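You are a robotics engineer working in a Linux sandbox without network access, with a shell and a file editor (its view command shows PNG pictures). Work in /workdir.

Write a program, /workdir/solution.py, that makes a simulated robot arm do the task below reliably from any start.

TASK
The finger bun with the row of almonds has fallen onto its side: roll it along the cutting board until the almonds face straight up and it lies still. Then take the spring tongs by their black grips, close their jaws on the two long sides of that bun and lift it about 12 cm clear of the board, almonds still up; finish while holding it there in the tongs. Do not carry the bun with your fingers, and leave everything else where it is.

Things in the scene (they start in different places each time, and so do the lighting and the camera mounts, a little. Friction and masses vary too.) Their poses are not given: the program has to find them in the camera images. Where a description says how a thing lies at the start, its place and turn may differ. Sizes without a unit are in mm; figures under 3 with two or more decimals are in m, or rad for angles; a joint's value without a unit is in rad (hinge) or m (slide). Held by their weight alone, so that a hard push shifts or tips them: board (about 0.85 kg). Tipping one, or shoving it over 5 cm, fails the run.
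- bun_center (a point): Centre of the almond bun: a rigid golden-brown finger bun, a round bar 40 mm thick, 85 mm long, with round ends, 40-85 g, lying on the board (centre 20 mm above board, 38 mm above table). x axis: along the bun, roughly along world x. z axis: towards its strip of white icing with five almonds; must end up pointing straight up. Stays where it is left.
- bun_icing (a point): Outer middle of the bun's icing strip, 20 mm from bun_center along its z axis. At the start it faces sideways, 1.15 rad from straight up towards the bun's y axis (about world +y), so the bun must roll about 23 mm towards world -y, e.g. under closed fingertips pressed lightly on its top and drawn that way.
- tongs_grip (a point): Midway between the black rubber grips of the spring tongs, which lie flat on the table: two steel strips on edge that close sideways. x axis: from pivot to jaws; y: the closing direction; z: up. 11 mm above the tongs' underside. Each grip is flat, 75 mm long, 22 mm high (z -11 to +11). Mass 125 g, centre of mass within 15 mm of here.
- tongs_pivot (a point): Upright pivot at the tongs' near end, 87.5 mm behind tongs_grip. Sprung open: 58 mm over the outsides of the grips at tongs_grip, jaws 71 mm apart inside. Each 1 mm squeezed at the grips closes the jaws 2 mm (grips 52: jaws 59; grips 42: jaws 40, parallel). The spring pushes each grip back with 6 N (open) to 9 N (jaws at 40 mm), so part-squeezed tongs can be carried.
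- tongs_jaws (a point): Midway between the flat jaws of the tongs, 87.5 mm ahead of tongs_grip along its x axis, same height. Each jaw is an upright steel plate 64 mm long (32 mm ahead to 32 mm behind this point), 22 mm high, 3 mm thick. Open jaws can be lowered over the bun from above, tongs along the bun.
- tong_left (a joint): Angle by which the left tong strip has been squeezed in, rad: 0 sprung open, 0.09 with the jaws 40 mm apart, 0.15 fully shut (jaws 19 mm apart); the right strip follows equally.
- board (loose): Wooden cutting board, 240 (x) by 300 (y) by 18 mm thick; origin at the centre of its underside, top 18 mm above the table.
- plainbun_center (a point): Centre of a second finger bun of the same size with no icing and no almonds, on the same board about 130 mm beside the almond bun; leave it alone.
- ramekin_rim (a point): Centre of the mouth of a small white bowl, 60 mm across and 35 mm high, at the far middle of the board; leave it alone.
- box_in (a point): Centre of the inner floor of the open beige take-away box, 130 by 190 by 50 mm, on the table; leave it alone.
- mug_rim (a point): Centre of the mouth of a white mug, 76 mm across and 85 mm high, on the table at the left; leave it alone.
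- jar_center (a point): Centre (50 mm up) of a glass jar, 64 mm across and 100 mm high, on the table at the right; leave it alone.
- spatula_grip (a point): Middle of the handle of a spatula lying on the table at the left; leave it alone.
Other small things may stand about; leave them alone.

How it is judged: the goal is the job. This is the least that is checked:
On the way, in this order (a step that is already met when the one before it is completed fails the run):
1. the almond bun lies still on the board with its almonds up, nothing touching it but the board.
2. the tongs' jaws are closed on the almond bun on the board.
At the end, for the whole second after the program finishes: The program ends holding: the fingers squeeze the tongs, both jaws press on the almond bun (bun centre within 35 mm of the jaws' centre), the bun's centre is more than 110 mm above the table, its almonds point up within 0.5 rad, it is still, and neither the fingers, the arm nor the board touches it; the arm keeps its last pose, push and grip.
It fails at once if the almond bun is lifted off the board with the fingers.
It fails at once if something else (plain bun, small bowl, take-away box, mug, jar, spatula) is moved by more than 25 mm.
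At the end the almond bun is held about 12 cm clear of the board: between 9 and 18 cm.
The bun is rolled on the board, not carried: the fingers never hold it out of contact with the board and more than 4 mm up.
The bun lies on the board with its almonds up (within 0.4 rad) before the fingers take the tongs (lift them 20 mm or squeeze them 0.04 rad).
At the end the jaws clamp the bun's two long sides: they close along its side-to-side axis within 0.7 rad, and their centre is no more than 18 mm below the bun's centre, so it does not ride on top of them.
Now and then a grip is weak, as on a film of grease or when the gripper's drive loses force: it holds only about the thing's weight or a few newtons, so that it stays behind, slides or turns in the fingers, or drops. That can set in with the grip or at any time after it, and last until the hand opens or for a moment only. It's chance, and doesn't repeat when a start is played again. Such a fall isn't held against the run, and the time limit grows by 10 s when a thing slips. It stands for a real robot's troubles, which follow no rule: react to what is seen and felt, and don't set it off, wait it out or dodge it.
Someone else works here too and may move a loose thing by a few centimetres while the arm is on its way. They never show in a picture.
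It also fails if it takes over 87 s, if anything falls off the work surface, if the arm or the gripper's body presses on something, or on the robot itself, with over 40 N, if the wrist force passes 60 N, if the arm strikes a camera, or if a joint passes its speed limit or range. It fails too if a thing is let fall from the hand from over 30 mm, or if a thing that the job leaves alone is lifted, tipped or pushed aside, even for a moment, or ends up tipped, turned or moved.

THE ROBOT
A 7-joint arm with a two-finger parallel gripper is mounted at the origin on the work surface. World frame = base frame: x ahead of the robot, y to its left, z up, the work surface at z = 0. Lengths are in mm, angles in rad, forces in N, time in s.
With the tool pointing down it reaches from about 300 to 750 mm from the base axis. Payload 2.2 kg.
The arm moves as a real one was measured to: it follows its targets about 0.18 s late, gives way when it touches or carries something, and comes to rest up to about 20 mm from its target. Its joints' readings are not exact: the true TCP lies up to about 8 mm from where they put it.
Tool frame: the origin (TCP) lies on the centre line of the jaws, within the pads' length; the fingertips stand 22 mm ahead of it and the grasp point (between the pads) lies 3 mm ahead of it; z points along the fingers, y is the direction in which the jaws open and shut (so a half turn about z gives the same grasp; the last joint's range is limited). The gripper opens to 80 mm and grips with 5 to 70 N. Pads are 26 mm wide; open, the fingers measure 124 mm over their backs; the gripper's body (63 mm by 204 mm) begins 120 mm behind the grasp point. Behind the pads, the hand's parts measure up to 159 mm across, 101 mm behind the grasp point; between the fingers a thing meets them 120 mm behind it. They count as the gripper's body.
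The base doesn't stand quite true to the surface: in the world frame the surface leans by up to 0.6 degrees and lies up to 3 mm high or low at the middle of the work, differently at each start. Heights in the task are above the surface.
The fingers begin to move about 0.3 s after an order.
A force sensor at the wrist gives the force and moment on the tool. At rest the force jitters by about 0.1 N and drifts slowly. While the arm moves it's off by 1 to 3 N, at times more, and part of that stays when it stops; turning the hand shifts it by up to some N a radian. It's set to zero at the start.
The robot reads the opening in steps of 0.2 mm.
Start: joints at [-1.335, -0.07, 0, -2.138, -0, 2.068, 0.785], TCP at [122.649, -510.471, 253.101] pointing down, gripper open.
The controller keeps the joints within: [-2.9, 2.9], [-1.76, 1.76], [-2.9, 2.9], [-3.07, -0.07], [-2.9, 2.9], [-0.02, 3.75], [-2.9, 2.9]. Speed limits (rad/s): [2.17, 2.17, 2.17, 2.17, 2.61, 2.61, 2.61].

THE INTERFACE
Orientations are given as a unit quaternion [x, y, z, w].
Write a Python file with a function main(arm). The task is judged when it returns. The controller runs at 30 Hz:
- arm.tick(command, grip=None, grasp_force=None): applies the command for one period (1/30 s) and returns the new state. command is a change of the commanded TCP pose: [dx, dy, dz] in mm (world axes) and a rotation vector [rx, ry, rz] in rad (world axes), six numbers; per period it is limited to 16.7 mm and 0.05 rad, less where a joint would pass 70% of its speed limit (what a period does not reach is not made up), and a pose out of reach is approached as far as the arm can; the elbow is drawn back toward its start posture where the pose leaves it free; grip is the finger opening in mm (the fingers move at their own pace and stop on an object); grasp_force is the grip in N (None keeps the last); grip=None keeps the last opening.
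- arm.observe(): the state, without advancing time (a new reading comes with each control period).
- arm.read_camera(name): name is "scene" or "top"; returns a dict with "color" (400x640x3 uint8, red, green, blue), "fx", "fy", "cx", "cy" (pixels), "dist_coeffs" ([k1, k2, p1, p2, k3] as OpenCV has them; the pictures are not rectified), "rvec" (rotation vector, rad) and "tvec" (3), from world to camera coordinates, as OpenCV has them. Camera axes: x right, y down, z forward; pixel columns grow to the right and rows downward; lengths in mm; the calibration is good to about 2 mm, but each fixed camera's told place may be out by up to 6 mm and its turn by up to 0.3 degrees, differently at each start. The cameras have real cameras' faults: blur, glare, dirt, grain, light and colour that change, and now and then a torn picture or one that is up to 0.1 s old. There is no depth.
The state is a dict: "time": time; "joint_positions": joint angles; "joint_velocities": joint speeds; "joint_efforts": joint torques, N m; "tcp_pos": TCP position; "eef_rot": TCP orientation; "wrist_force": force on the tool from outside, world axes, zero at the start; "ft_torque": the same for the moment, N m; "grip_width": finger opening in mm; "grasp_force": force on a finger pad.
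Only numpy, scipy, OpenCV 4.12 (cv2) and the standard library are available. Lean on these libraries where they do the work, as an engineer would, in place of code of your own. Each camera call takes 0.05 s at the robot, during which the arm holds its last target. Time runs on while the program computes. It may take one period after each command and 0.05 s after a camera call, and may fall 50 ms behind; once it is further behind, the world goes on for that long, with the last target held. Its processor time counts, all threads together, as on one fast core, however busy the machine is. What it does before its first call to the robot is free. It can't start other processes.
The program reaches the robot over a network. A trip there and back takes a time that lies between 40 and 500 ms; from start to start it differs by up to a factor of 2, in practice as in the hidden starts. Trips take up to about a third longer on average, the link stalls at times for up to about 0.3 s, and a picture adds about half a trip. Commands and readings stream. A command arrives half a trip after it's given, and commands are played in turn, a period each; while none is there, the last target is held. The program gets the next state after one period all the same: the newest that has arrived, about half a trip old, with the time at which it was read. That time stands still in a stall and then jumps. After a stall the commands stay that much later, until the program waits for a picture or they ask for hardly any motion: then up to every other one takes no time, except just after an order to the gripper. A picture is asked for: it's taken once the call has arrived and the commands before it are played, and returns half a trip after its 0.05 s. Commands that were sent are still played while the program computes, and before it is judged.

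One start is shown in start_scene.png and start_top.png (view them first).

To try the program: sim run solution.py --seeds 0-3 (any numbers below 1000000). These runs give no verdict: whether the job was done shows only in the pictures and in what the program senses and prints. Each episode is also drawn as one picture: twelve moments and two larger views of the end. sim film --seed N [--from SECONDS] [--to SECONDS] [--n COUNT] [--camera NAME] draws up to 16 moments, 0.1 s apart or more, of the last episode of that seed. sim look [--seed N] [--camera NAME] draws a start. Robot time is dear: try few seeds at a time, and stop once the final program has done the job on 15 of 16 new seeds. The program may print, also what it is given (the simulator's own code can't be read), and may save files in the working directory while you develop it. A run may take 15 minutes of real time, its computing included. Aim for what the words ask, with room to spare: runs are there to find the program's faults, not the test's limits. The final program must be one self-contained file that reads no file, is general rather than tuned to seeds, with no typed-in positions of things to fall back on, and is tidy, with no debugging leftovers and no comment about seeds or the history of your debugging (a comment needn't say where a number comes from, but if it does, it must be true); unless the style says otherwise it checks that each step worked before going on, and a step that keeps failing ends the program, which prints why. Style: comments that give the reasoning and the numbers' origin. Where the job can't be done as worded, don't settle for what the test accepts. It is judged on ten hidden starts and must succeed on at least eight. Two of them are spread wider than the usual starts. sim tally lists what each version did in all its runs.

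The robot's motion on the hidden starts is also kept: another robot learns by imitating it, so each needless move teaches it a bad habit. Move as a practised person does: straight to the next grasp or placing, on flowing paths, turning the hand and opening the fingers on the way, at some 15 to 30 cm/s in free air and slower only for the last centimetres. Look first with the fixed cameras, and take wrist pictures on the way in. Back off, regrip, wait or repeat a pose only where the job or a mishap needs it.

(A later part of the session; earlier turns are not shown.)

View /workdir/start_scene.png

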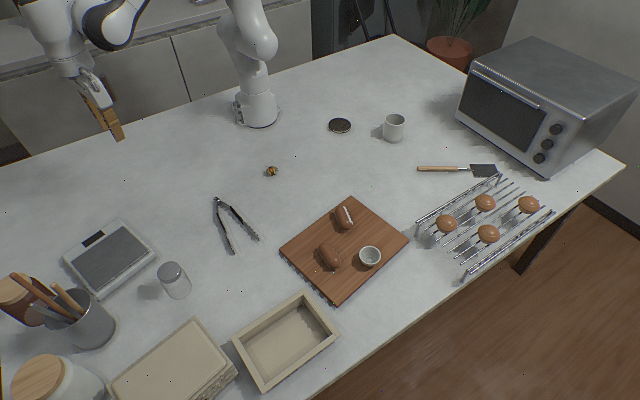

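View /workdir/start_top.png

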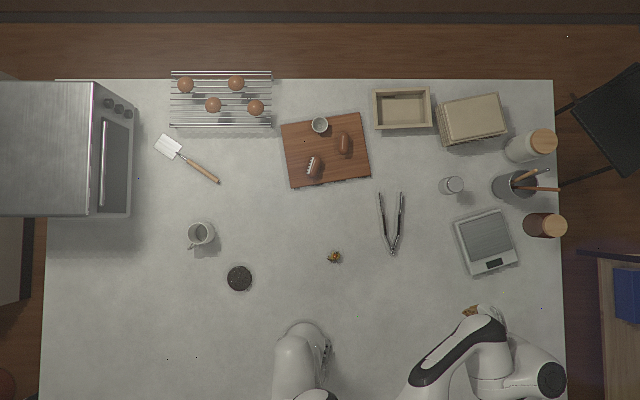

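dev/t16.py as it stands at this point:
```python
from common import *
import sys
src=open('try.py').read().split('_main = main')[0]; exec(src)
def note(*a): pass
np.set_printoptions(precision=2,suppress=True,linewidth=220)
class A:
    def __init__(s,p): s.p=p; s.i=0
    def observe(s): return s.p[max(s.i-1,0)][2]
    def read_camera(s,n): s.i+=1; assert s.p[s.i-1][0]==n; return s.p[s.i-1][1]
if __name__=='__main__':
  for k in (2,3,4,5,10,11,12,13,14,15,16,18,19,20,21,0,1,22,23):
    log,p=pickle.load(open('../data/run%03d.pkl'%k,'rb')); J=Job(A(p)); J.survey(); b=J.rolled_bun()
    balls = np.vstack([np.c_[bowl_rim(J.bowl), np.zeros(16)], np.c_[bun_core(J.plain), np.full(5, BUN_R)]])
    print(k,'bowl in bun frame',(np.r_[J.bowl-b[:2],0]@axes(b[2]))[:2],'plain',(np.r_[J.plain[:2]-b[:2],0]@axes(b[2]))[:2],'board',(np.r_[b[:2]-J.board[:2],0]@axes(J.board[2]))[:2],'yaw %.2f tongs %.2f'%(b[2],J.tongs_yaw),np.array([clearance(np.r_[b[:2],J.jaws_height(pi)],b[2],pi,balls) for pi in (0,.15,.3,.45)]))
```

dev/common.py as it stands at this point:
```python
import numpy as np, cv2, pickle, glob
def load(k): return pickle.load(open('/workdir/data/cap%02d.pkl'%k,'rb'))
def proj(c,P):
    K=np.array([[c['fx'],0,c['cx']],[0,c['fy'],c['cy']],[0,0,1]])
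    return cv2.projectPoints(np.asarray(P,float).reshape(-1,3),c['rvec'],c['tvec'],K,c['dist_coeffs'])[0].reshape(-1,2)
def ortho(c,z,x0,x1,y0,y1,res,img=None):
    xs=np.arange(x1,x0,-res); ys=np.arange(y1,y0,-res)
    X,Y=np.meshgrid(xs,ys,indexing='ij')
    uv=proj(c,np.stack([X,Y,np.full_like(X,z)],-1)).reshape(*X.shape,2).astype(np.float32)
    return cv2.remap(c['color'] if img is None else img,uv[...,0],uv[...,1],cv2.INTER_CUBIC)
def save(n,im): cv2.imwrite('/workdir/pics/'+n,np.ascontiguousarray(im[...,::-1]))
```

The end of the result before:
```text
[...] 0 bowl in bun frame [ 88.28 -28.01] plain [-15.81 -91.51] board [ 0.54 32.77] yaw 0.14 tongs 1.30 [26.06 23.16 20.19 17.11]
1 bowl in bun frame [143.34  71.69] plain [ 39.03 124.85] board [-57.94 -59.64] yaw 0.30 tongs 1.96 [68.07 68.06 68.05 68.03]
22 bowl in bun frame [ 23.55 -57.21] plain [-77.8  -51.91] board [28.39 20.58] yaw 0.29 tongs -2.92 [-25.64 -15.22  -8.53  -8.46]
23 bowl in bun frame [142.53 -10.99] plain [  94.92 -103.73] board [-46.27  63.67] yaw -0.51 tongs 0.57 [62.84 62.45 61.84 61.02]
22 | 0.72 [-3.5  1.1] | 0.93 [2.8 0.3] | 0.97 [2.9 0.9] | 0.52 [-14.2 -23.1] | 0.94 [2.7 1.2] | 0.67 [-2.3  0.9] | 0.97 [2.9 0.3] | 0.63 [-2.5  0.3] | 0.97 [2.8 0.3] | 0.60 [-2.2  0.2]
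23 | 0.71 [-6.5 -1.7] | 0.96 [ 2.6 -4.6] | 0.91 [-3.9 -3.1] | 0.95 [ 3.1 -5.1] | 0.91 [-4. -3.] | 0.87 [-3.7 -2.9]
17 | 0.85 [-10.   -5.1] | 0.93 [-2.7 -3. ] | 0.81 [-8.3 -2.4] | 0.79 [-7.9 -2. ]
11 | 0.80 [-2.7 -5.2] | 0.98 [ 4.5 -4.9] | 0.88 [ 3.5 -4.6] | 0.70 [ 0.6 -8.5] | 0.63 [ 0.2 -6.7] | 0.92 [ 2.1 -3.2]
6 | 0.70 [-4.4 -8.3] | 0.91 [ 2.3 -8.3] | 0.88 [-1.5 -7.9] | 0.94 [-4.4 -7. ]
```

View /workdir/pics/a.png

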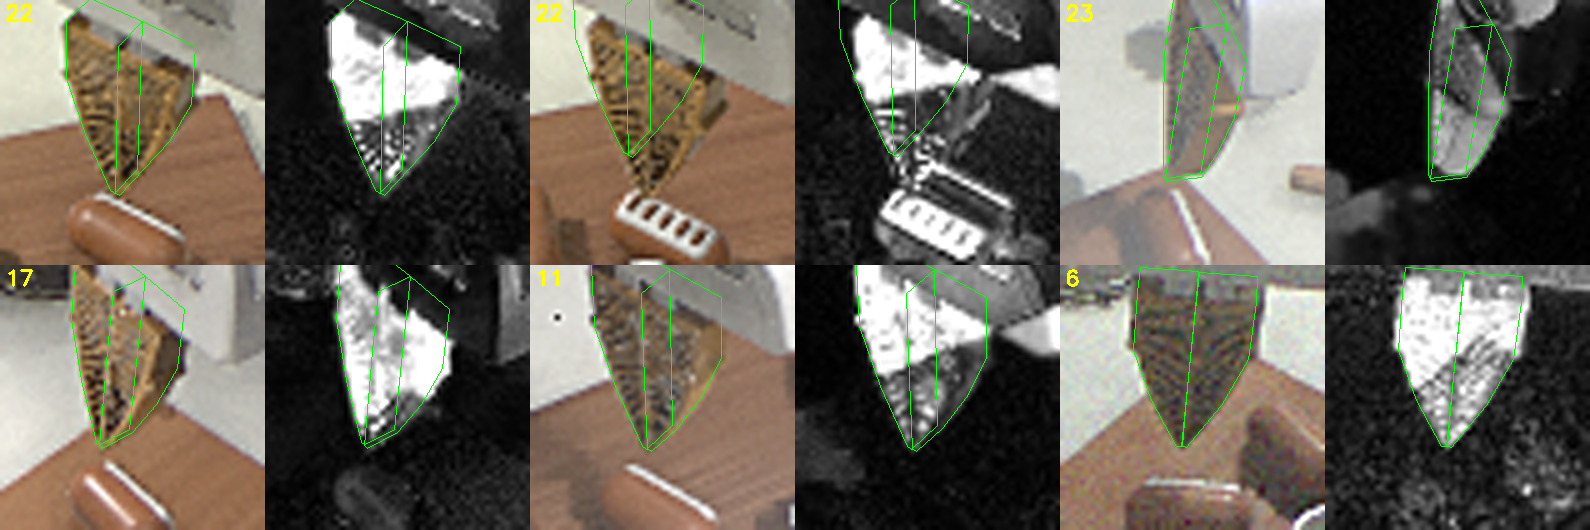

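```bash
cd /workdir; time sim look --seed 30 --camera top; python3 -c "
import cv2,glob,os
f=max(glob.glob('pics/look*'),key=os.path.getmtime); print(f,cv2.imread(f).shape)"; sim --help
```

```text
picture: /workdir/pics/look_4.png
pics/look_4.png (400, 640, 3)
usage: sim [-h] {run,look,film,tally} ...

positional arguments:
  {run,look,film,tally}

options:
  -h, --help            show this help message and exit

real	0m2.303s
user	0m0.031s
sys	0m0.004s
```

```bash
cd /workdir; mkdir -p data/looks; for s in $(seq 30 77); do f=$(sim look --seed $s --camera top | sed 's/picture: //'); mv $f data/looks/top$s.png; done; cd dev; cat > t17.py <<'E'
from t16 import *
log,p=pickle.load(open('../data/run023.pkl','rb')); ims=[]; out={}
for s in range(30,78):
    top=Picture(dict(p[0][1],color=cv2.imread('../data/looks/top%d.png'%s)[...,::-1]))
    J=Job(A(p)); sc,J.board=find_board(top,J.clear_view(top)); J.bowl=find_bowl(top,J.board); v=[J.board_view(top)]
    sc2,J.bun=find_bun(v,J.board,[FALLEN_ROLL]); J.bun=with_roll(J.bun,FALLEN_ROLL); J.plain=find_plain_bun(v,J.bun); b=J.rolled_bun()
    ts,J.grip,J.tongs_yaw=TongsView(top, top.reachable() * J.clear_view(top)).find()
    out[s]=dict(board=J.board,bowl=J.bowl,bun=J.bun,plain=J.plain,grip=J.grip,tongs_yaw=J.tongs_yaw)
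    balls = np.vstack([np.c_[bowl_rim(J.bowl), np.zeros(16)], np.c_[bun_core(J.plain), np.full(5, BUN_R)]])
    gap=lambda b:(np.linalg.norm(bun_core(b)[:,:2]-J.bowl,axis=1).min()-50, np.linalg.norm(bun_core(b)[:,None]-bun_core(J.plain),axis=-1).min()-40)
    print(s,'%.2f %.2f %.2f'%(sc,sc2,ts),'gaps',np.round(gap(J.bun)),np.round(gap(b)),'board',(np.r_[b[:2]-J.board[:2],0]@axes(J.board[2]))[:2].round(),'yaw %.2f'%b[2],np.round([clearance(np.r_[b[:2],J.jaws_height(pi)],b[2],pi,balls) for pi in (0,.15,.3,.45)]))
    c=np.round(top.project(np.r_[J.board[:2],18])); im=cv2.resize(crop(top.rgb,c,55),None,fx=2,fy=2,interpolation=cv2.INTER_CUBIC); im=np.uint8(np.clip(im*1.3,0,255))
    for P in (bun_core(J.bun),bun_core(J.plain),bowl_rim(J.bowl)): cv2.polylines(im,[np.int32((top.project(P)-c+55.5)*2)],False,(0,255,0))
    cv2.putText(im,str(s),(5,20),0,.7,(255,255,0),2); ims.append(im)
pickle.dump(out,open('../data/layouts.pkl','wb'))
save('a.png',np.vstack([np.hstack(ims[i:i+8]) for i in range(0,len(ims),8)]))
E
python3 t17.py
```

View /workdir/pics/a.png

```text
30 0.89 0.75 0.80 gaps [ 81. 115.] [72. 93.] board [-36.  76.] yaw -0.33 [75. 72. 67. 61.]
31 0.85 0.71 0.85 gaps [ 30. 106.] [ 53. 129.] board [  50. -107.] yaw -0.26 [34. 34. 34. 33.]
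32 0.86 0.75 0.81 gaps [ 59. 123.] [ 38. 100.] board [23. 77.] yaw 0.37 [22. 21. 19. 17.]
33 0.89 0.83 0.86 gaps [ 65. 103.] [ 79. 125.] board [ -24. -107.] yaw -0.29 [70. 67. 63. 59.]
34 0.87 0.91 0.84 gaps [ 58. 121.] [38. 98.] board [ 9. 78.] yaw -0.19 [24. 22. 20. 18.]
35 0.91 0.85 0.84 gaps [97. 95.] [ 86. 100.] board [-62.  38.] yaw 0.19 [83. 80. 75. 69.]
36 0.88 0.79 0.87 gaps [41. 48.] [34. 67.] board [ -4. -55.] yaw 0.52 [43. 40. 36. 32.]
37 0.89 0.88 0.81 gaps [ 84. 116.] [106. 138.] board [ -18. -121.] yaw -0.61 [88. 87. 86. 86.]
38 0.88 0.83 0.77 gaps [36. 70.] [26. 51.] board [-8. 16.] yaw -0.01 [33. 30. 27. 23.]
39 0.62 0.72 0.85 gaps [168.  42.] [184.  65.] board [ -95. -178.] yaw -0.01 [41. 41. 43. 48.]
40 0.86 0.88 0.87 gaps [ 58. 113.] [42. 91.] board [ 5. 74.] yaw -0.60 [36. 34. 31. 28.]
41 0.83 0.74 0.79 gaps [ 63. 111.] [47. 88.] board [-10.  62.] yaw 0.49 [38. 35. 32. 29.]
42 0.89 0.79 0.84 gaps [105.  70.] [116.  67.] board [ -48. -126.] yaw 0.53 [77. 75. 72. 67.]
43 0.90 0.87 0.83 gaps [64. 89.] [ 78. 112.] board [-26. -97.] yaw -0.09 [69. 66. 62. 58.]
44 0.87 0.87 0.82 gaps [62. 93.] [ 77. 116.] board [-15. -90.] yaw 0.25 [65. 63. 60. 57.]
45 0.90 0.89 0.87 gaps [47. 57.] [40. 34.] board [-26.   8.] yaw 0.45 [20. 20. 20. 20.]
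46 0.86 0.87 0.85 gaps [ 85. 121.] [103. 144.] board [ -26. -124.] yaw -0.25 [88. 86. 83. 80.]
47 0.87 0.86 0.85 gaps [ 63. 120.] [ 86. 142.] board [  43. -124.] yaw -0.85 [69. 70. 70. 70.]
48 0.88 0.83 0.82 gaps [ 88. 112.] [67. 89.] board [-20.  72.] yaw -0.06 [50. 48. 47. 45.]
49 0.86 0.89 0.78 gaps [32. 91.] [ 53. 114.] board [ 46. -94.] yaw 0.63 [36. 35. 33. 32.]
50 0.90 0.84 0.84 gaps [ 59. 120.] [ 75. 142.] board [   6. -125.] yaw 0.60 [63. 61. 58. 54.]
51 0.87 0.86 0.85 gaps [29. 56.] [13. 33.] board [ 3. 14.] yaw -0.20 [9. 8. 5. 3.]
52 0.88 0.65 0.84 gaps [66. 77.] [ 80. 100.] board [-43. -69.] yaw -0.08 [71. 68. 64. 60.]
53 0.90 0.63 0.75 gaps [65. 87.] [43. 65.] board [10. 56.] yaw 0.08 [25. 25. 25. 24.]
54 0.88 0.83 0.85 gaps [86. 90.] [84. 70.] board [-67.  53.] yaw -0.17 [55. 55. 53. 52.]
55 0.84 0.90 0.85 gaps [ 46. 105.] [27. 82.] board [18. 60.] yaw -0.17 [13. 11.  9.  8.]
56 0.85 0.89 0.86 gaps [47. 99.] [ 70. 121.] board [  46. -106.] yaw -0.15 [56. 56. 56. 56.]
57 0.88 0.88 0.83 gaps [ 58. 136.] [ 37. 113.] board [30. 85.] yaw -0.07 [21. 19. 18. 16.]
58 0.86 0.83 0.87 gaps [35. 92.] [13. 69.] board [35. 52.] yaw 0.30 [-2. -4. -4. -4.]
59 0.88 0.89 0.82 gaps [ 81. 110.] [58. 89.] board [-6. 77.] yaw 0.01 [40. 40. 40. 39.]
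60 0.83 0.81 0.80 gaps [80. 85.] [ 88. 106.] board [-49. -83.] yaw 0.13 [86. 83. 78. 72.]
61 0.86 0.84 0.85 gaps [34. 99.] [11. 78.] board [68. 55.] yaw 0.27 [-4. -4. -4. -4.]
62 0.86 0.80 0.84 gaps [33. 31.] [18.  8.] board [-7. -8.] yaw 0.25 [-6. -6. -6. -2.]
63 0.89 0.83 0.86 gaps [ 46. 122.] [ 69. 145.] board [  68. -121.] yaw -0.42 [53. 54. 54. 54.]
64 0.89 0.86 0.82 gaps [66. 78.] [52. 55.] board [-39.  29.] yaw 0.11 [42. 42. 41. 39.]
65 0.90 0.63 0.77 gaps [78. 67.] [74. 44.] board [-59.  21.] yaw -0.47 [27. 27. 27. 27.]
66 0.88 0.85 0.83 gaps [88. 72.] [85. 50.] board [-68.  32.] yaw -0.37 [32. 32. 32. 31.]
67 0.88 0.85 0.84 gaps [ 56. 119.] [ 78. 142.] board [  57. -121.] yaw 0.57 [60. 59. 58. 57.]
68 0.87 0.83 0.76 gaps [51. 97.] [ 67. 120.] board [ -5. -98.] yaw 0.26 [55. 53. 50. 47.]
69 0.86 0.69 0.75 gaps [ 73. 138.] [ 92. 161.] board [  -1. -135.] yaw 0.34 [76. 75. 73. 70.]
70 0.87 0.78 0.83 gaps [42. 65.] [64. 42.] board [-25. -62.] yaw -0.47 [29. 29. 29. 29.]
71 0.87 0.84 0.86 gaps [60. 82.] [51. 59.] board [-34.  32.] yaw 0.41 [44. 44. 44. 44.]
72 0.37 0.83 0.77 gaps [103. 114.] [123. 137.] board [ -60. -106.] yaw -0.40 [107. 105. 103. 101.]
73 0.87 0.88 0.87 gaps [51. 52.] [58. 32.] board [-36.  28.] yaw -0.73 [19. 18. 17. 16.]
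74 0.87 0.81 0.84 gaps [60. 75.] [42. 52.] board [-14.  31.] yaw 0.39 [31. 29. 27. 24.]
75 0.82 0.81 0.79 gaps [52. 39.] [48. 58.] board [-22. -47.] yaw 0.41 [41. 41. 40. 40.]
76 0.87 0.66 0.75 gaps [55. 59.] [51. 36.] board [-39.  10.] yaw -0.35 [21. 21. 21. 21.]
77 0.85 0.87 0.85 gaps [ 47. 114.] [ 70. 137.] board [  67. -110.] yaw -0.36 [54. 54. 54. 54.]
```

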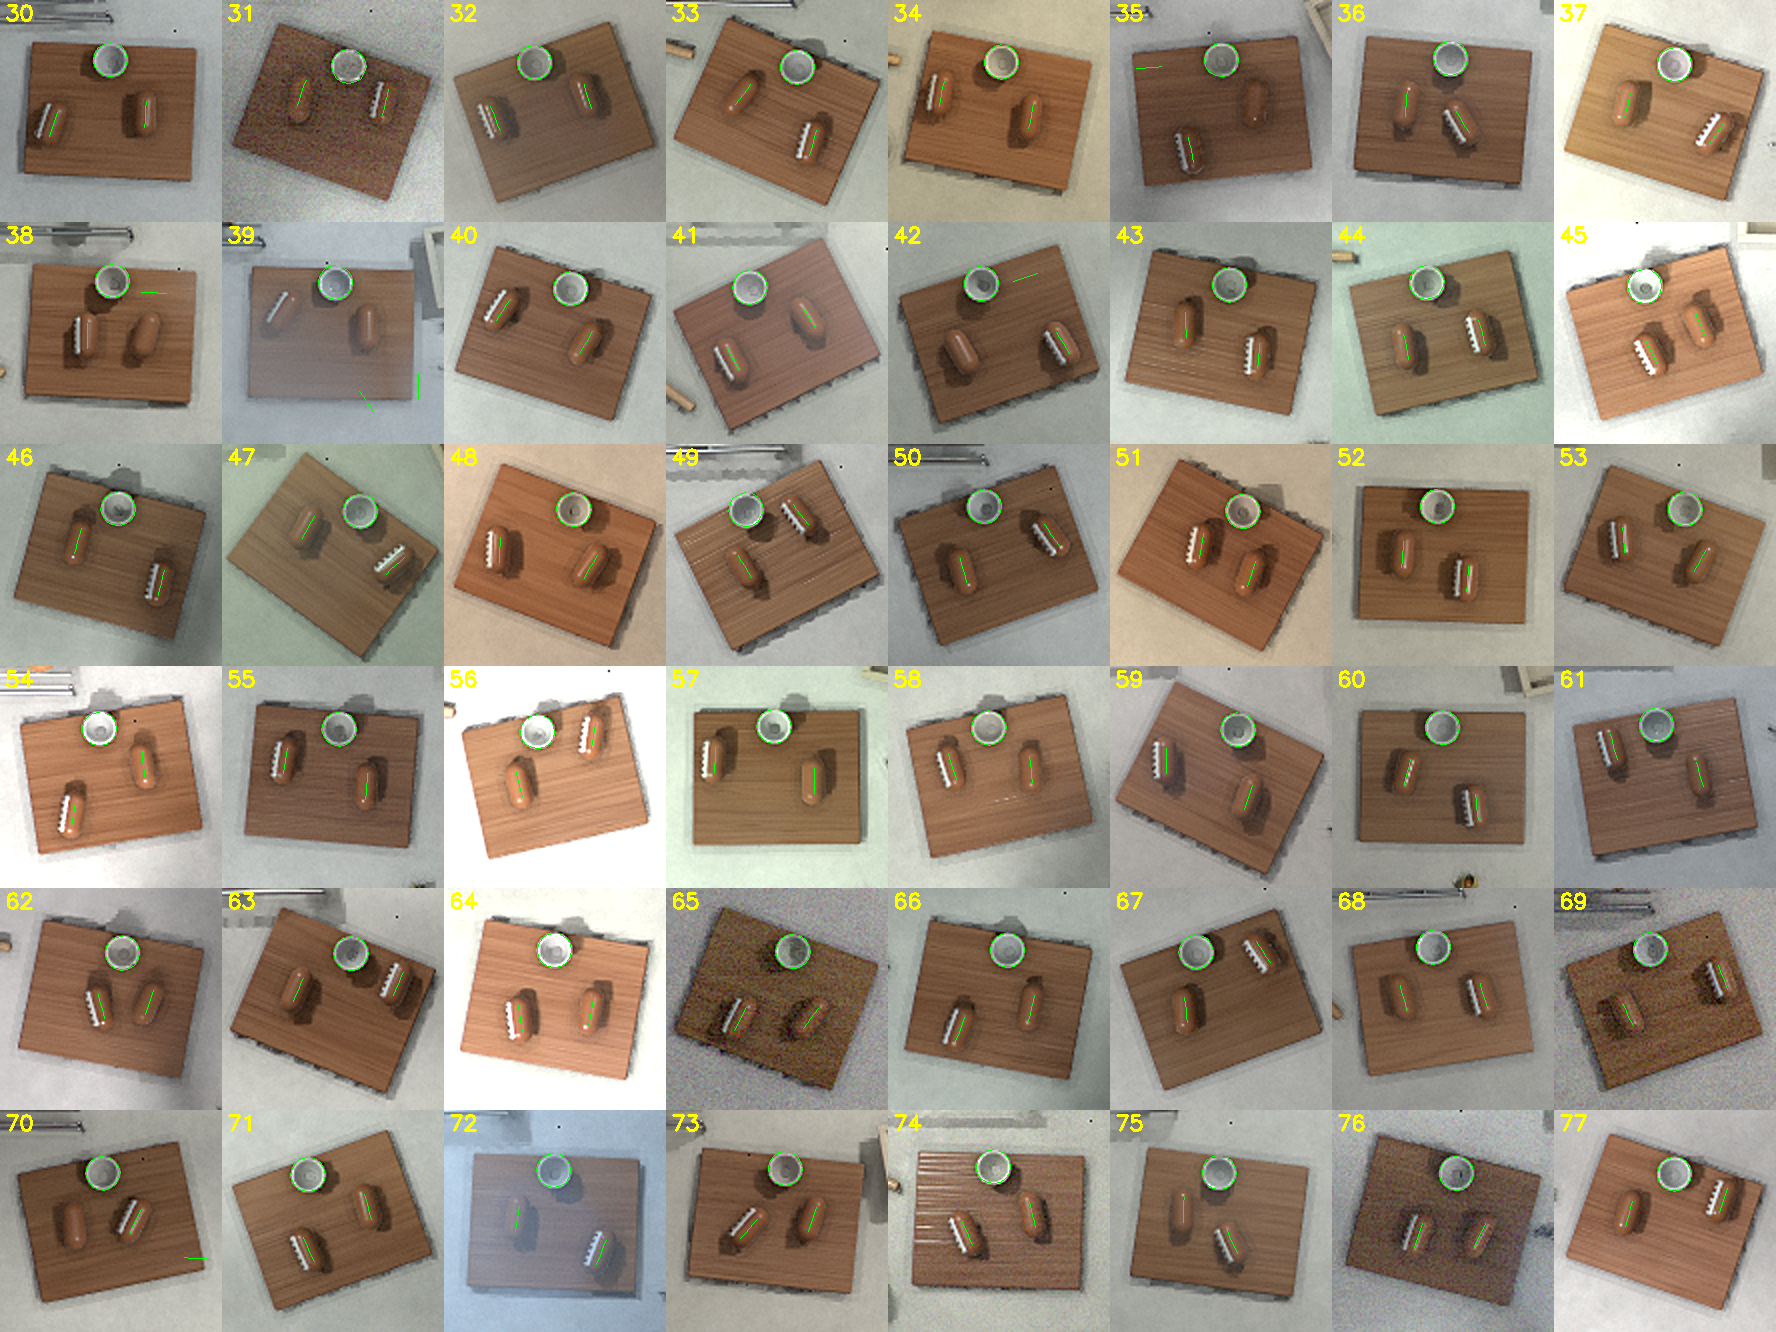

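```bash
cd /workdir; cat dev/cap.py; cd dev; cat > t18.py <<'E'
from t16 import *
L=pickle.load(open('../data/layouts.pkl','rb'))
log,p=pickle.load(open('../data/run022.pkl','rb')); J=Job(A(p)); J.survey(); L[20]=dict(bowl=J.bowl,bun=J.bun,plain=J.plain)
def clr(jaws,yaw,pitch,a,balls):
    x, y, z = ((balls[:, :3] - jaws) @ axes(yaw, pitch)).T
    x, y = x + GRIP_TO_JAWS, np.abs(y)
    def distance(middle, half_length, half_width, underside):
        outside = np.array([np.abs(x - middle) - half_length, y - half_width, underside - z])
        return np.linalg.norm(np.maximum(outside, 0), axis=0) + np.minimum(outside.max(0), 0)
    return (np.minimum(distance(16,104,23+a*np.minimum(x+87.5,207),-11),distance(0,13,43+100*a,-7.5))-balls[:,3]).min()
for s in (20,51,55,58,61,62):
    J.__dict__.update(L[s]); b=J.rolled_bun()
    ang=np.linspace(0,6.283,48)
    balls = np.vstack([np.c_[J.bowl+30*np.c_[np.cos(ang),np.sin(ang)],53+0*ang,0*ang], np.c_[bun_core(J.plain), np.full(5, BUN_R)]])
    print(s,(np.r_[J.bowl-b[:2],0]@axes(b[2]))[:2],(np.r_[J.plain[:2]-b[:2],0]@axes(b[2]))[:2])
    for a in (.065,.045,.03):
        print('  a',a,[ '%d: %.0f@%.2f'%(back,*max((clr(np.r_[b[:2]-back*axes(b[2])[:2,0],J.jaws_height(pi)],b[2],pi,a,balls),pi) for pi in (0,.15,.3,.45))) for back in (-22,-12,0,12,22,35,45,55)])
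E
python3 t18.py
```

```text
import numpy as np, pickle, glob
def main(arm):
    out={'s':arm.observe(),'scene':[], 'top':[]}
    for i in range(2):
        for n in ('top','scene'):
            out[n].append(arm.read_camera(n))
    k=len(glob.glob('/workdir/data/cap*.pkl'))
    pickle.dump(out,open('/workdir/data/cap%02d.pkl'%k,'wb'))
20 [ 23.55 -57.21] [-77.8  -51.91]
  a 0.065 ['-22: -7@0.45', '-12: -8@0.45', '0: -8@0.45', '12: -7@0.45', '22: -5@0.30', '35: 0@0.45', '45: -1@0.45', '55: -6@0.45']
  a 0.045 ['-22: -4@0.30', '-12: -4@0.45', '0: -4@0.45', '12: -5@0.45', '22: -2@0.45', '35: 1@0.45', '45: -0@0.45', '55: -4@0.45']
  a 0.03 ['-22: -1@0.30', '-12: -1@0.45', '0: -2@0.45', '12: -2@0.45', '22: -1@0.45', '35: 4@0.45', '45: 0@0.45', '55: -3@0.45']
51 [ 72.57 -37.73] [-31.84 -72.81]
  a 0.065 ['-22: -10@0.00', '-12: -2@0.00', '0: 9@0.00', '12: 18@0.00', '22: 18@0.45', '35: 17@0.00', '45: 16@0.00', '55: 15@0.15']
  a 0.045 ['-22: -8@0.00', '-12: -1@0.00', '0: 10@0.00', '12: 20@0.15', '22: 21@0.45', '35: 20@0.45', '45: 19@0.00', '55: 19@0.15']
  a 0.03 ['-22: -7@0.00', '-12: 0@0.00', '0: 11@0.00', '12: 20@0.00', '22: 23@0.45', '35: 22@0.45', '45: 22@0.00', '55: 21@0.15']
55 [ 67.9  -61.87] [ -23.38 -124.24]
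  a 0.065 ['-22: -0@0.00', '-12: 5@0.00', '0: 14@0.00', '12: 24@0.00', '22: 33@0.00', '35: 45@0.00', '45: 54@0.00', '55: 64@0.00']
  a 0.045 ['-22: 3@0.00', '-12: 8@0.00', '0: 16@0.00', '12: 26@0.00', '22: 35@0.00', '35: 46@0.00', '45: 56@0.00', '55: 65@0.00']
  a 0.03 ['-22: 6@0.00', '-12: 10@0.00', '0: 18@0.00', '12: 28@0.00', '22: 36@0.00', '35: 48@0.00', '45: 57@0.00', '55: 66@0.00']
58 [ 44.47 -59.1 ] [ -46.67 -106.58]
  a 0.065 ['-22: -6@0.45', '-12: -6@0.00', '0: -3@0.15', '12: 3@0.00', '22: 11@0.00', '35: 22@0.00', '45: 31@0.00', '55: 41@0.00']
  a 0.045 ['-22: -3@0.45', '-12: -3@0.00', '0: 0@0.00', '12: 6@0.00', '22: 13@0.00', '35: 24@0.00', '45: 33@0.00', '55: 42@0.00']
  a 0.03 ['-22: 0@0.45', '-12: 0@0.45', '0: 2@0.00', '12: 8@0.00', '22: 15@0.00', '35: 26@0.00', '45: 34@0.00', '55: 43@0.00']
61 [ 14.25 -61.13] [ -89.83 -108.39]
  a 0.065 ['-22: -3@0.30', '-12: -3@0.45', '0: -4@0.45', '12: -5@0.45', '22: -4@0.15', '35: 1@0.00', '45: 6@0.00', '55: 14@0.00']
  a 0.045 ['-22: 1@0.30', '-12: 0@0.45', '0: -0@0.45', '12: -1@0.45', '22: -1@0.15', '35: 4@0.00', '45: 9@0.00', '55: 17@0.00']
  a 0.03 ['-22: 3@0.30', '-12: 3@0.30', '0: 3@0.45', '12: 2@0.45', '22: 2@0.00', '35: 6@0.00', '45: 12@0.00', '55: 19@0.00']
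62 [ 79.28 -37.89] [-15.68 -59.83]
  a 0.065 ['-22: -4@0.00', '-12: -2@0.45', '0: -2@0.45', '12: -5@0.45', '22: -7@0.00', '35: -8@0.15', '45: -8@0.15', '55: -9@0.15']
  a 0.045 ['-22: -4@0.00', '-12: -1@0.45', '0: 0@0.45', '12: -2@0.45', '22: -4@0.00', '35: -4@0.15', '45: -5@0.15', '55: -5@0.15']
  a 0.03 ['-22: -2@0.00', '-12: 1@0.30', '0: 2@0.45', '12: -0@0.45', '22: -1@0.00', '35: -2@0.15', '45: -2@0.15', '55: -2@0.15']
```

```bash
cd /workdir; sim run dev/cap.py --seeds 35,38,39,42,70,72,65,69,62 | grep -v '^ *peaks' | head -40; cd dev; cat t3.py
```

```text
seed 35: ran (2.07 s)
seed 38: ran (2.16 s)
seed 39: ran (1.93 s)
seed 42: ran (1.99 s)
seed 70: ran (1.99 s)
seed 72: ran (2.19 s)
seed 65: ran (2.0 s)
seed 69: ran (2.18 s)
seed 62: ran (2.28 s)
9 run
from common import *
from part_vision import *
import time,sys
np.set_printoptions(precision=2,suppress=True,linewidth=220)
ims=[]
def starts():
    for f in sorted(glob.glob('../data/cap*.pkl')):
        d=pickle.load(open(f,'rb')); yield d['top'][0],d['scene'][0]
    for f in sorted(glob.glob('../data/run*.pkl')):
        _,p=pickle.load(open(f,'rb')); yield p[0][1],p[1][1]
a,b=map(int,sys.argv[1:3])
for k,(ft,fs) in enumerate(starts()):
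    if not a<=k<b: continue
    top=Picture(ft); sc=Picture(fs); one=top.clear_of([])
    t=time.time(); s1,b_=find_board(top,one); s2,b2=match_board(sc,one,b_,np.zeros(1),25); gap=np.r_[(b2-b_)[:2],0]; top.eye+=gap; board=b2
    bw=find_bowl(top,board); t1=time.time()
    V=[(p,p.cover([board_solid(board)[1::2]],-2)*p.clear_of([np.vstack([bowl_rim(bw),bowl_rim(bw)-35*UP])])) for p in (sc,top)]
    sb,p=find_bun(V[::-1],board,(-1.15,0,1.15)); t2=time.time()
    p3=find_bun(V[::-1],board,(1.15,))[1]; t3=time.time()
    pl=find_plain_bun(V,p3);t4=time.time()
    st,g,y=TongsView(top,top.reachable()).find();t5=time.time()
    print(k,'%.2f %.2f'%(s1,s2),gap[:2],'%.2f'%sb,p,p3[2:],'%.2f'%st,np.diff([t,t1,t2,t3,t4,t5]))
    im=ortho(ft,38,300,800,-500,400,2.).copy()
    f=lambda q:(int((400-q[1]+gap[1])/2),int((800-q[0]+gap[0])/2))
    for q,c in((p,(0,255,0)),(pl,(0,0,255))): cv2.line(im,f(q[:2]+42*axes(q[2])[:2,0]),f(q[:2]-42*axes(q[2])[:2,0]),c,1)
    cv2.circle(im,f(bw),15,(255,0,0)); cv2.arrowedLine(im,f(g),f(g+87*axes(y)[:,0]),(255,0,0))
    for q in board_solid(board): cv2.circle(im,f(q),2,(255,0,0))
    ims.append(im)
while len(ims)%4: ims.append(ims[0]*0)
save('a.png',np.vstack([np.hstack(ims[i:i+4]) for i in range(0,len(ims),4)]))
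```

```bash
cd /workdir/dev; ls ../data/cap* | wc -l; python3 t3.py 16 25
```

View /workdir/pics/a.png

```text
25
16 0.89 0.81 [ -4.99 -11.68] 0.83 [593.69 182.42   0.02   1.17   0.57  -0.8 ] [ 0.02  1.17  0.57 -0.8 ] 0.77 [0.08 0.48 0.15 0.12 0.25]
17 0.91 0.86 [ 0.46 -5.7 ] 0.89 [538.91  42.08   0.19   1.17  -0.    -1.07] [ 0.19  1.17 -0.   -1.07] 0.88 [0.06 0.48 0.15 0.13 0.27]
18 0.89 0.84 [-0.73  2.32] 0.84 [492.49  36.15   0.57   1.21   0.85  -0.68] [ 0.57  1.21  0.85 -0.68] 0.85 [0.06 0.54 0.14 0.12 0.26]
19 0.66 0.81 [3.13 6.45] 0.76 [ 520.34 -131.9    -0.11   -0.03   -0.19   -0.88] [ 0.07  1.15 -0.95 -1.16] 0.85 [0.06 0.47 0.16 0.13 0.26]
20 0.88 0.81 [3.33 1.85] 0.76 [616.54  25.54  -0.44   1.23  -0.37  -0.7 ] [-0.44  1.23 -0.37 -0.7 ] 0.83 [0.06 0.54 0.15 0.12 0.27]
21 0.89 0.82 [-7.25  1.41] 0.64 [482.21 199.82  -0.43   1.15   0.17  -1.56] [-0.43  1.15  0.17 -1.56] 0.78 [0.06 0.5  0.14 0.13 0.27]
22 0.37 0.78 [-8.55  1.08] 0.83 [532.93 -48.58  -0.37   1.2    1.19   1.14] [-0.37  1.2   1.19  1.14] 0.78 [0.06 0.51 0.14 0.13 0.27]
23 0.88 0.81 [-7.27  7.29] 0.63 [650.64  -7.46   0.37   1.21   0.39  -1.08] [ 0.37  1.21  0.39 -1.08] 0.75 [0.06 0.43 0.16 0.13 0.27]
24 0.89 0.82 [12.47  0.71] 0.80 [501.21 119.58   0.26   1.17  -0.86  -0.06] [ 0.26  1.17 -0.86 -0.06] 0.84 [0.06 0.48 0.13 0.12 0.25]
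```

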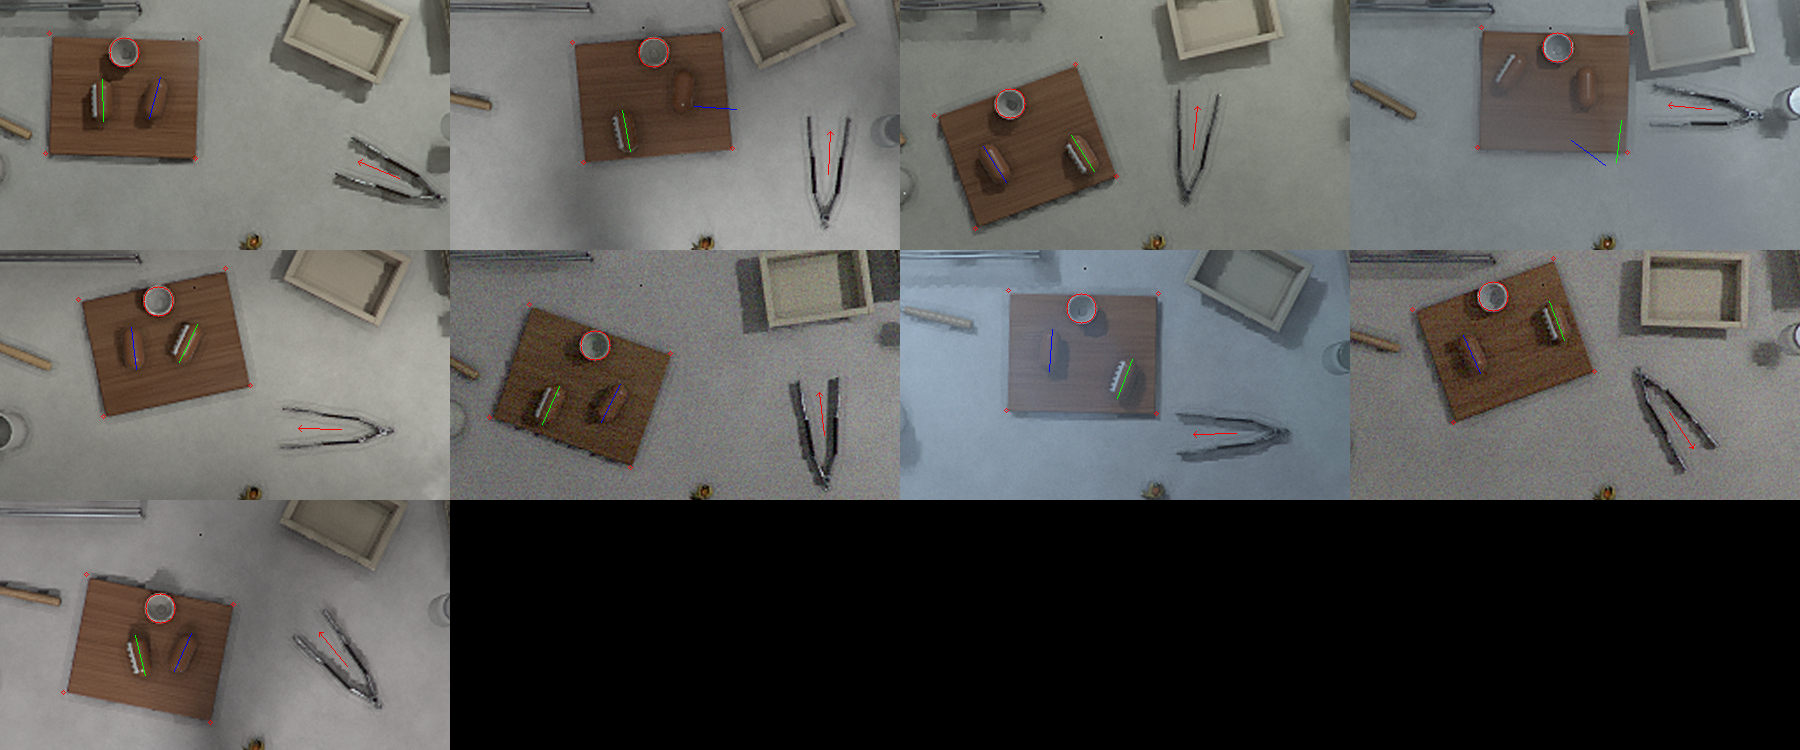

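```bash
cd /workdir/dev; cp part_vision.py vision_v9.py; cp part_job.py job_v9.py; cat ed.py; cat > t19.py <<'E'
from common import *
exec(open('vision_v9.py').read())
np.set_printoptions(precision=3,suppress=True,linewidth=220)
for k in range(25):
    d=load(k); out=[]
    top=Picture(d['top'][0]); _,b=find_board(top,top.clear_of([]))
    for pic in (top,Picture(d['scene'][0])):
        c=chroma(cv2.GaussianBlur(pic.rgb,(0,0),1.)); ins=pic.cover([board_solid(b)[1::2]],-7)>0; out_=(pic.reachable()*pic.clear_of([board_solid(b)],8))>0
        for f in (c[...,0]-c[...,2],c[...,0]-c[...,1]):
            f=f-np.median(f[pic.reachable()>0]); out.append(np.r_[np.percentile(f[ins],[15,50]),np.percentile(f[out_],[5,90,95])])
    print(k,*out)
E
python3 t19.py
```

```text
class F:
    def __init__(s,n): s.n=n; s.s=open(n).read()
    def rep(s,a,b):
        assert s.s.count(a)==1,(s.s.count(a),a)
        s.s=s.s.replace(a,b); return s
    def span(s,a,b,new):
        i=s.s.index(a); j=s.s.index(b,i); s.s=s.s[:i]+new+s.s[j:]; return s
    def save(s): open(s.n,'w').write(s.s)
0 [ 0.042  0.094 -0.012  0.003  0.025] [ 0.038  0.069 -0.004  0.002  0.014] [ 0.062  0.095 -0.02   0.026  0.041] [ 0.047  0.067 -0.008  0.012  0.019]
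1 [ 0.171  0.177 -0.009  0.009  0.034] [ 0.102  0.107 -0.007  0.006  0.013] [ 0.09   0.114 -0.015  0.023  0.047] [ 0.065  0.077 -0.008  0.01   0.016]
2 [ 0.179  0.2   -0.008  0.006  0.02 ] [ 0.102  0.116 -0.008  0.006  0.014] [ 0.147  0.168 -0.016  0.037  0.052] [ 0.078  0.089 -0.005  0.016  0.021]
3 [ 0.14   0.15  -0.011  0.01   0.039] [ 0.08   0.089 -0.006  0.005  0.018] [ 0.134  0.144 -0.02   0.034  0.046] [ 0.078  0.085 -0.007  0.017  0.023]
4 [ 0.151  0.158 -0.011  0.009  0.024] [ 0.085  0.09  -0.007  0.005  0.007] [ 0.116  0.128 -0.022  0.024  0.041] [ 0.069  0.074 -0.005  0.007  0.01 ]
5 [ 0.138  0.153 -0.01   0.013  0.018] [ 0.082  0.087 -0.002  0.009  0.011] [ 0.077  0.124 -0.018  0.026  0.047] [ 0.051  0.077 -0.008  0.014  0.02 ]
6 [ 0.189  0.207 -0.009  0.007  0.023] [ 0.104  0.118 -0.008  0.008  0.016] [ 0.148  0.165 -0.009  0.025  0.05 ] [ 0.087  0.097 -0.005  0.013  0.019]
7 [ 0.152  0.159 -0.009  0.004  0.039] [ 0.096  0.103 -0.005  0.003  0.019] [ 0.063  0.106 -0.014  0.032  0.043] [ 0.047  0.072 -0.006  0.015  0.019]
8 [ 0.159  0.166 -0.018  0.005  0.041] [ 0.104  0.111 -0.005  0.003  0.02 ] [ 0.139  0.15  -0.011  0.031  0.044] [ 0.09   0.097 -0.002  0.017  0.022]
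9 [ 0.122  0.145 -0.014  0.01   0.017] [ 0.079  0.094 -0.011  0.005  0.011] [ 0.077  0.101 -0.029  0.024  0.04 ] [ 0.057  0.072 -0.009  0.014  0.02 ]
10 [ 0.17   0.179 -0.016  0.003  0.022] [ 0.107  0.115 -0.006  0.003  0.014] [ 0.087  0.106 -0.03   0.024  0.04 ] [ 0.061  0.072 -0.006  0.011  0.017]
11 [ 0.082  0.104 -0.006  0.005  0.011] [ 0.056  0.067 -0.006  0.004  0.004] [ 0.144  0.165 -0.015  0.028  0.043] [ 0.095  0.103 -0.003  0.014  0.02 ]
12 [ 0.186  0.2   -0.006  0.003  0.039] [ 0.119  0.129 -0.003  0.004  0.024] [ 0.101  0.137 -0.011  0.03   0.05 ] [ 0.073  0.092 -0.005  0.015  0.025]
13 [ 0.112  0.136 -0.01   0.007  0.02 ] [ 0.074  0.088 -0.01   0.006  0.012] [ 0.124  0.143 -0.012  0.038  0.052] [ 0.075  0.086 -0.011  0.015  0.02 ]
14 [ 0.132  0.15  -0.007  0.002  0.022] [ 0.083  0.091 -0.003  0.002  0.013] [ 0.147  0.165 -0.014  0.029  0.056] [ 0.083  0.098 -0.008  0.014  0.021]
15 [ 0.163  0.175 -0.006  0.003  0.014] [ 0.099  0.106 -0.003  0.003  0.012] [ 0.147  0.159 -0.008  0.02   0.048] [ 0.092  0.097 -0.002  0.01   0.018]
16 [ 0.178  0.197 -0.01   0.008  0.037] [ 0.112  0.124 -0.009  0.004  0.015] [ 0.121  0.138 -0.021  0.017  0.028] [ 0.085  0.093 -0.01   0.008  0.011]
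17 [ 0.17   0.178 -0.009  0.002  0.026] [ 0.104  0.111 -0.005  0.002  0.014] [ 0.127  0.141 -0.018  0.027  0.045] [ 0.082  0.089 -0.008  0.012  0.018]
18 [ 0.159  0.171 -0.017  0.006  0.023] [ 0.106  0.113 -0.003  0.003  0.013] [ 0.15   0.164 -0.027  0.017  0.037] [ 0.098  0.108 -0.002  0.011  0.02 ]
19 [ 0.048  0.083 -0.016  0.002  0.013] [ 0.038  0.058 -0.009  0.002  0.004] [ 0.132  0.149 -0.025  0.024  0.039] [ 0.083  0.093 -0.012  0.009  0.014]
20 [ 0.171  0.183 -0.011  0.002  0.02 ] [ 0.105  0.114 -0.002  0.003  0.017] [ 0.113  0.137 -0.017  0.023  0.037] [ 0.076  0.087 -0.002  0.014  0.017]
21 [ 0.163  0.19  -0.022  0.011  0.027] [ 0.078  0.1   -0.019  0.009  0.013] [ 0.141  0.151 -0.029  0.025  0.039] [ 0.077  0.083 -0.021  0.005  0.009]
22 [ 0.029  0.053 -0.012  0.004  0.009] [ 0.026  0.041 -0.007  0.003  0.007] [ 0.104  0.145 -0.009  0.027  0.049] [ 0.071  0.095 -0.006  0.011  0.018]
23 [ 0.166  0.19  -0.027  0.012  0.032] [ 0.09   0.11  -0.015  0.01   0.015] [ 0.138  0.152 -0.028  0.031  0.041] [ 0.08   0.09  -0.012  0.012  0.018]
24 [ 0.164  0.179 -0.008  0.003  0.023] [ 0.103  0.111 -0.005  0.002  0.011] [ 0.108  0.136 -0.012  0.032  0.044] [ 0.065  0.079 -0.005  0.009  0.012]
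```

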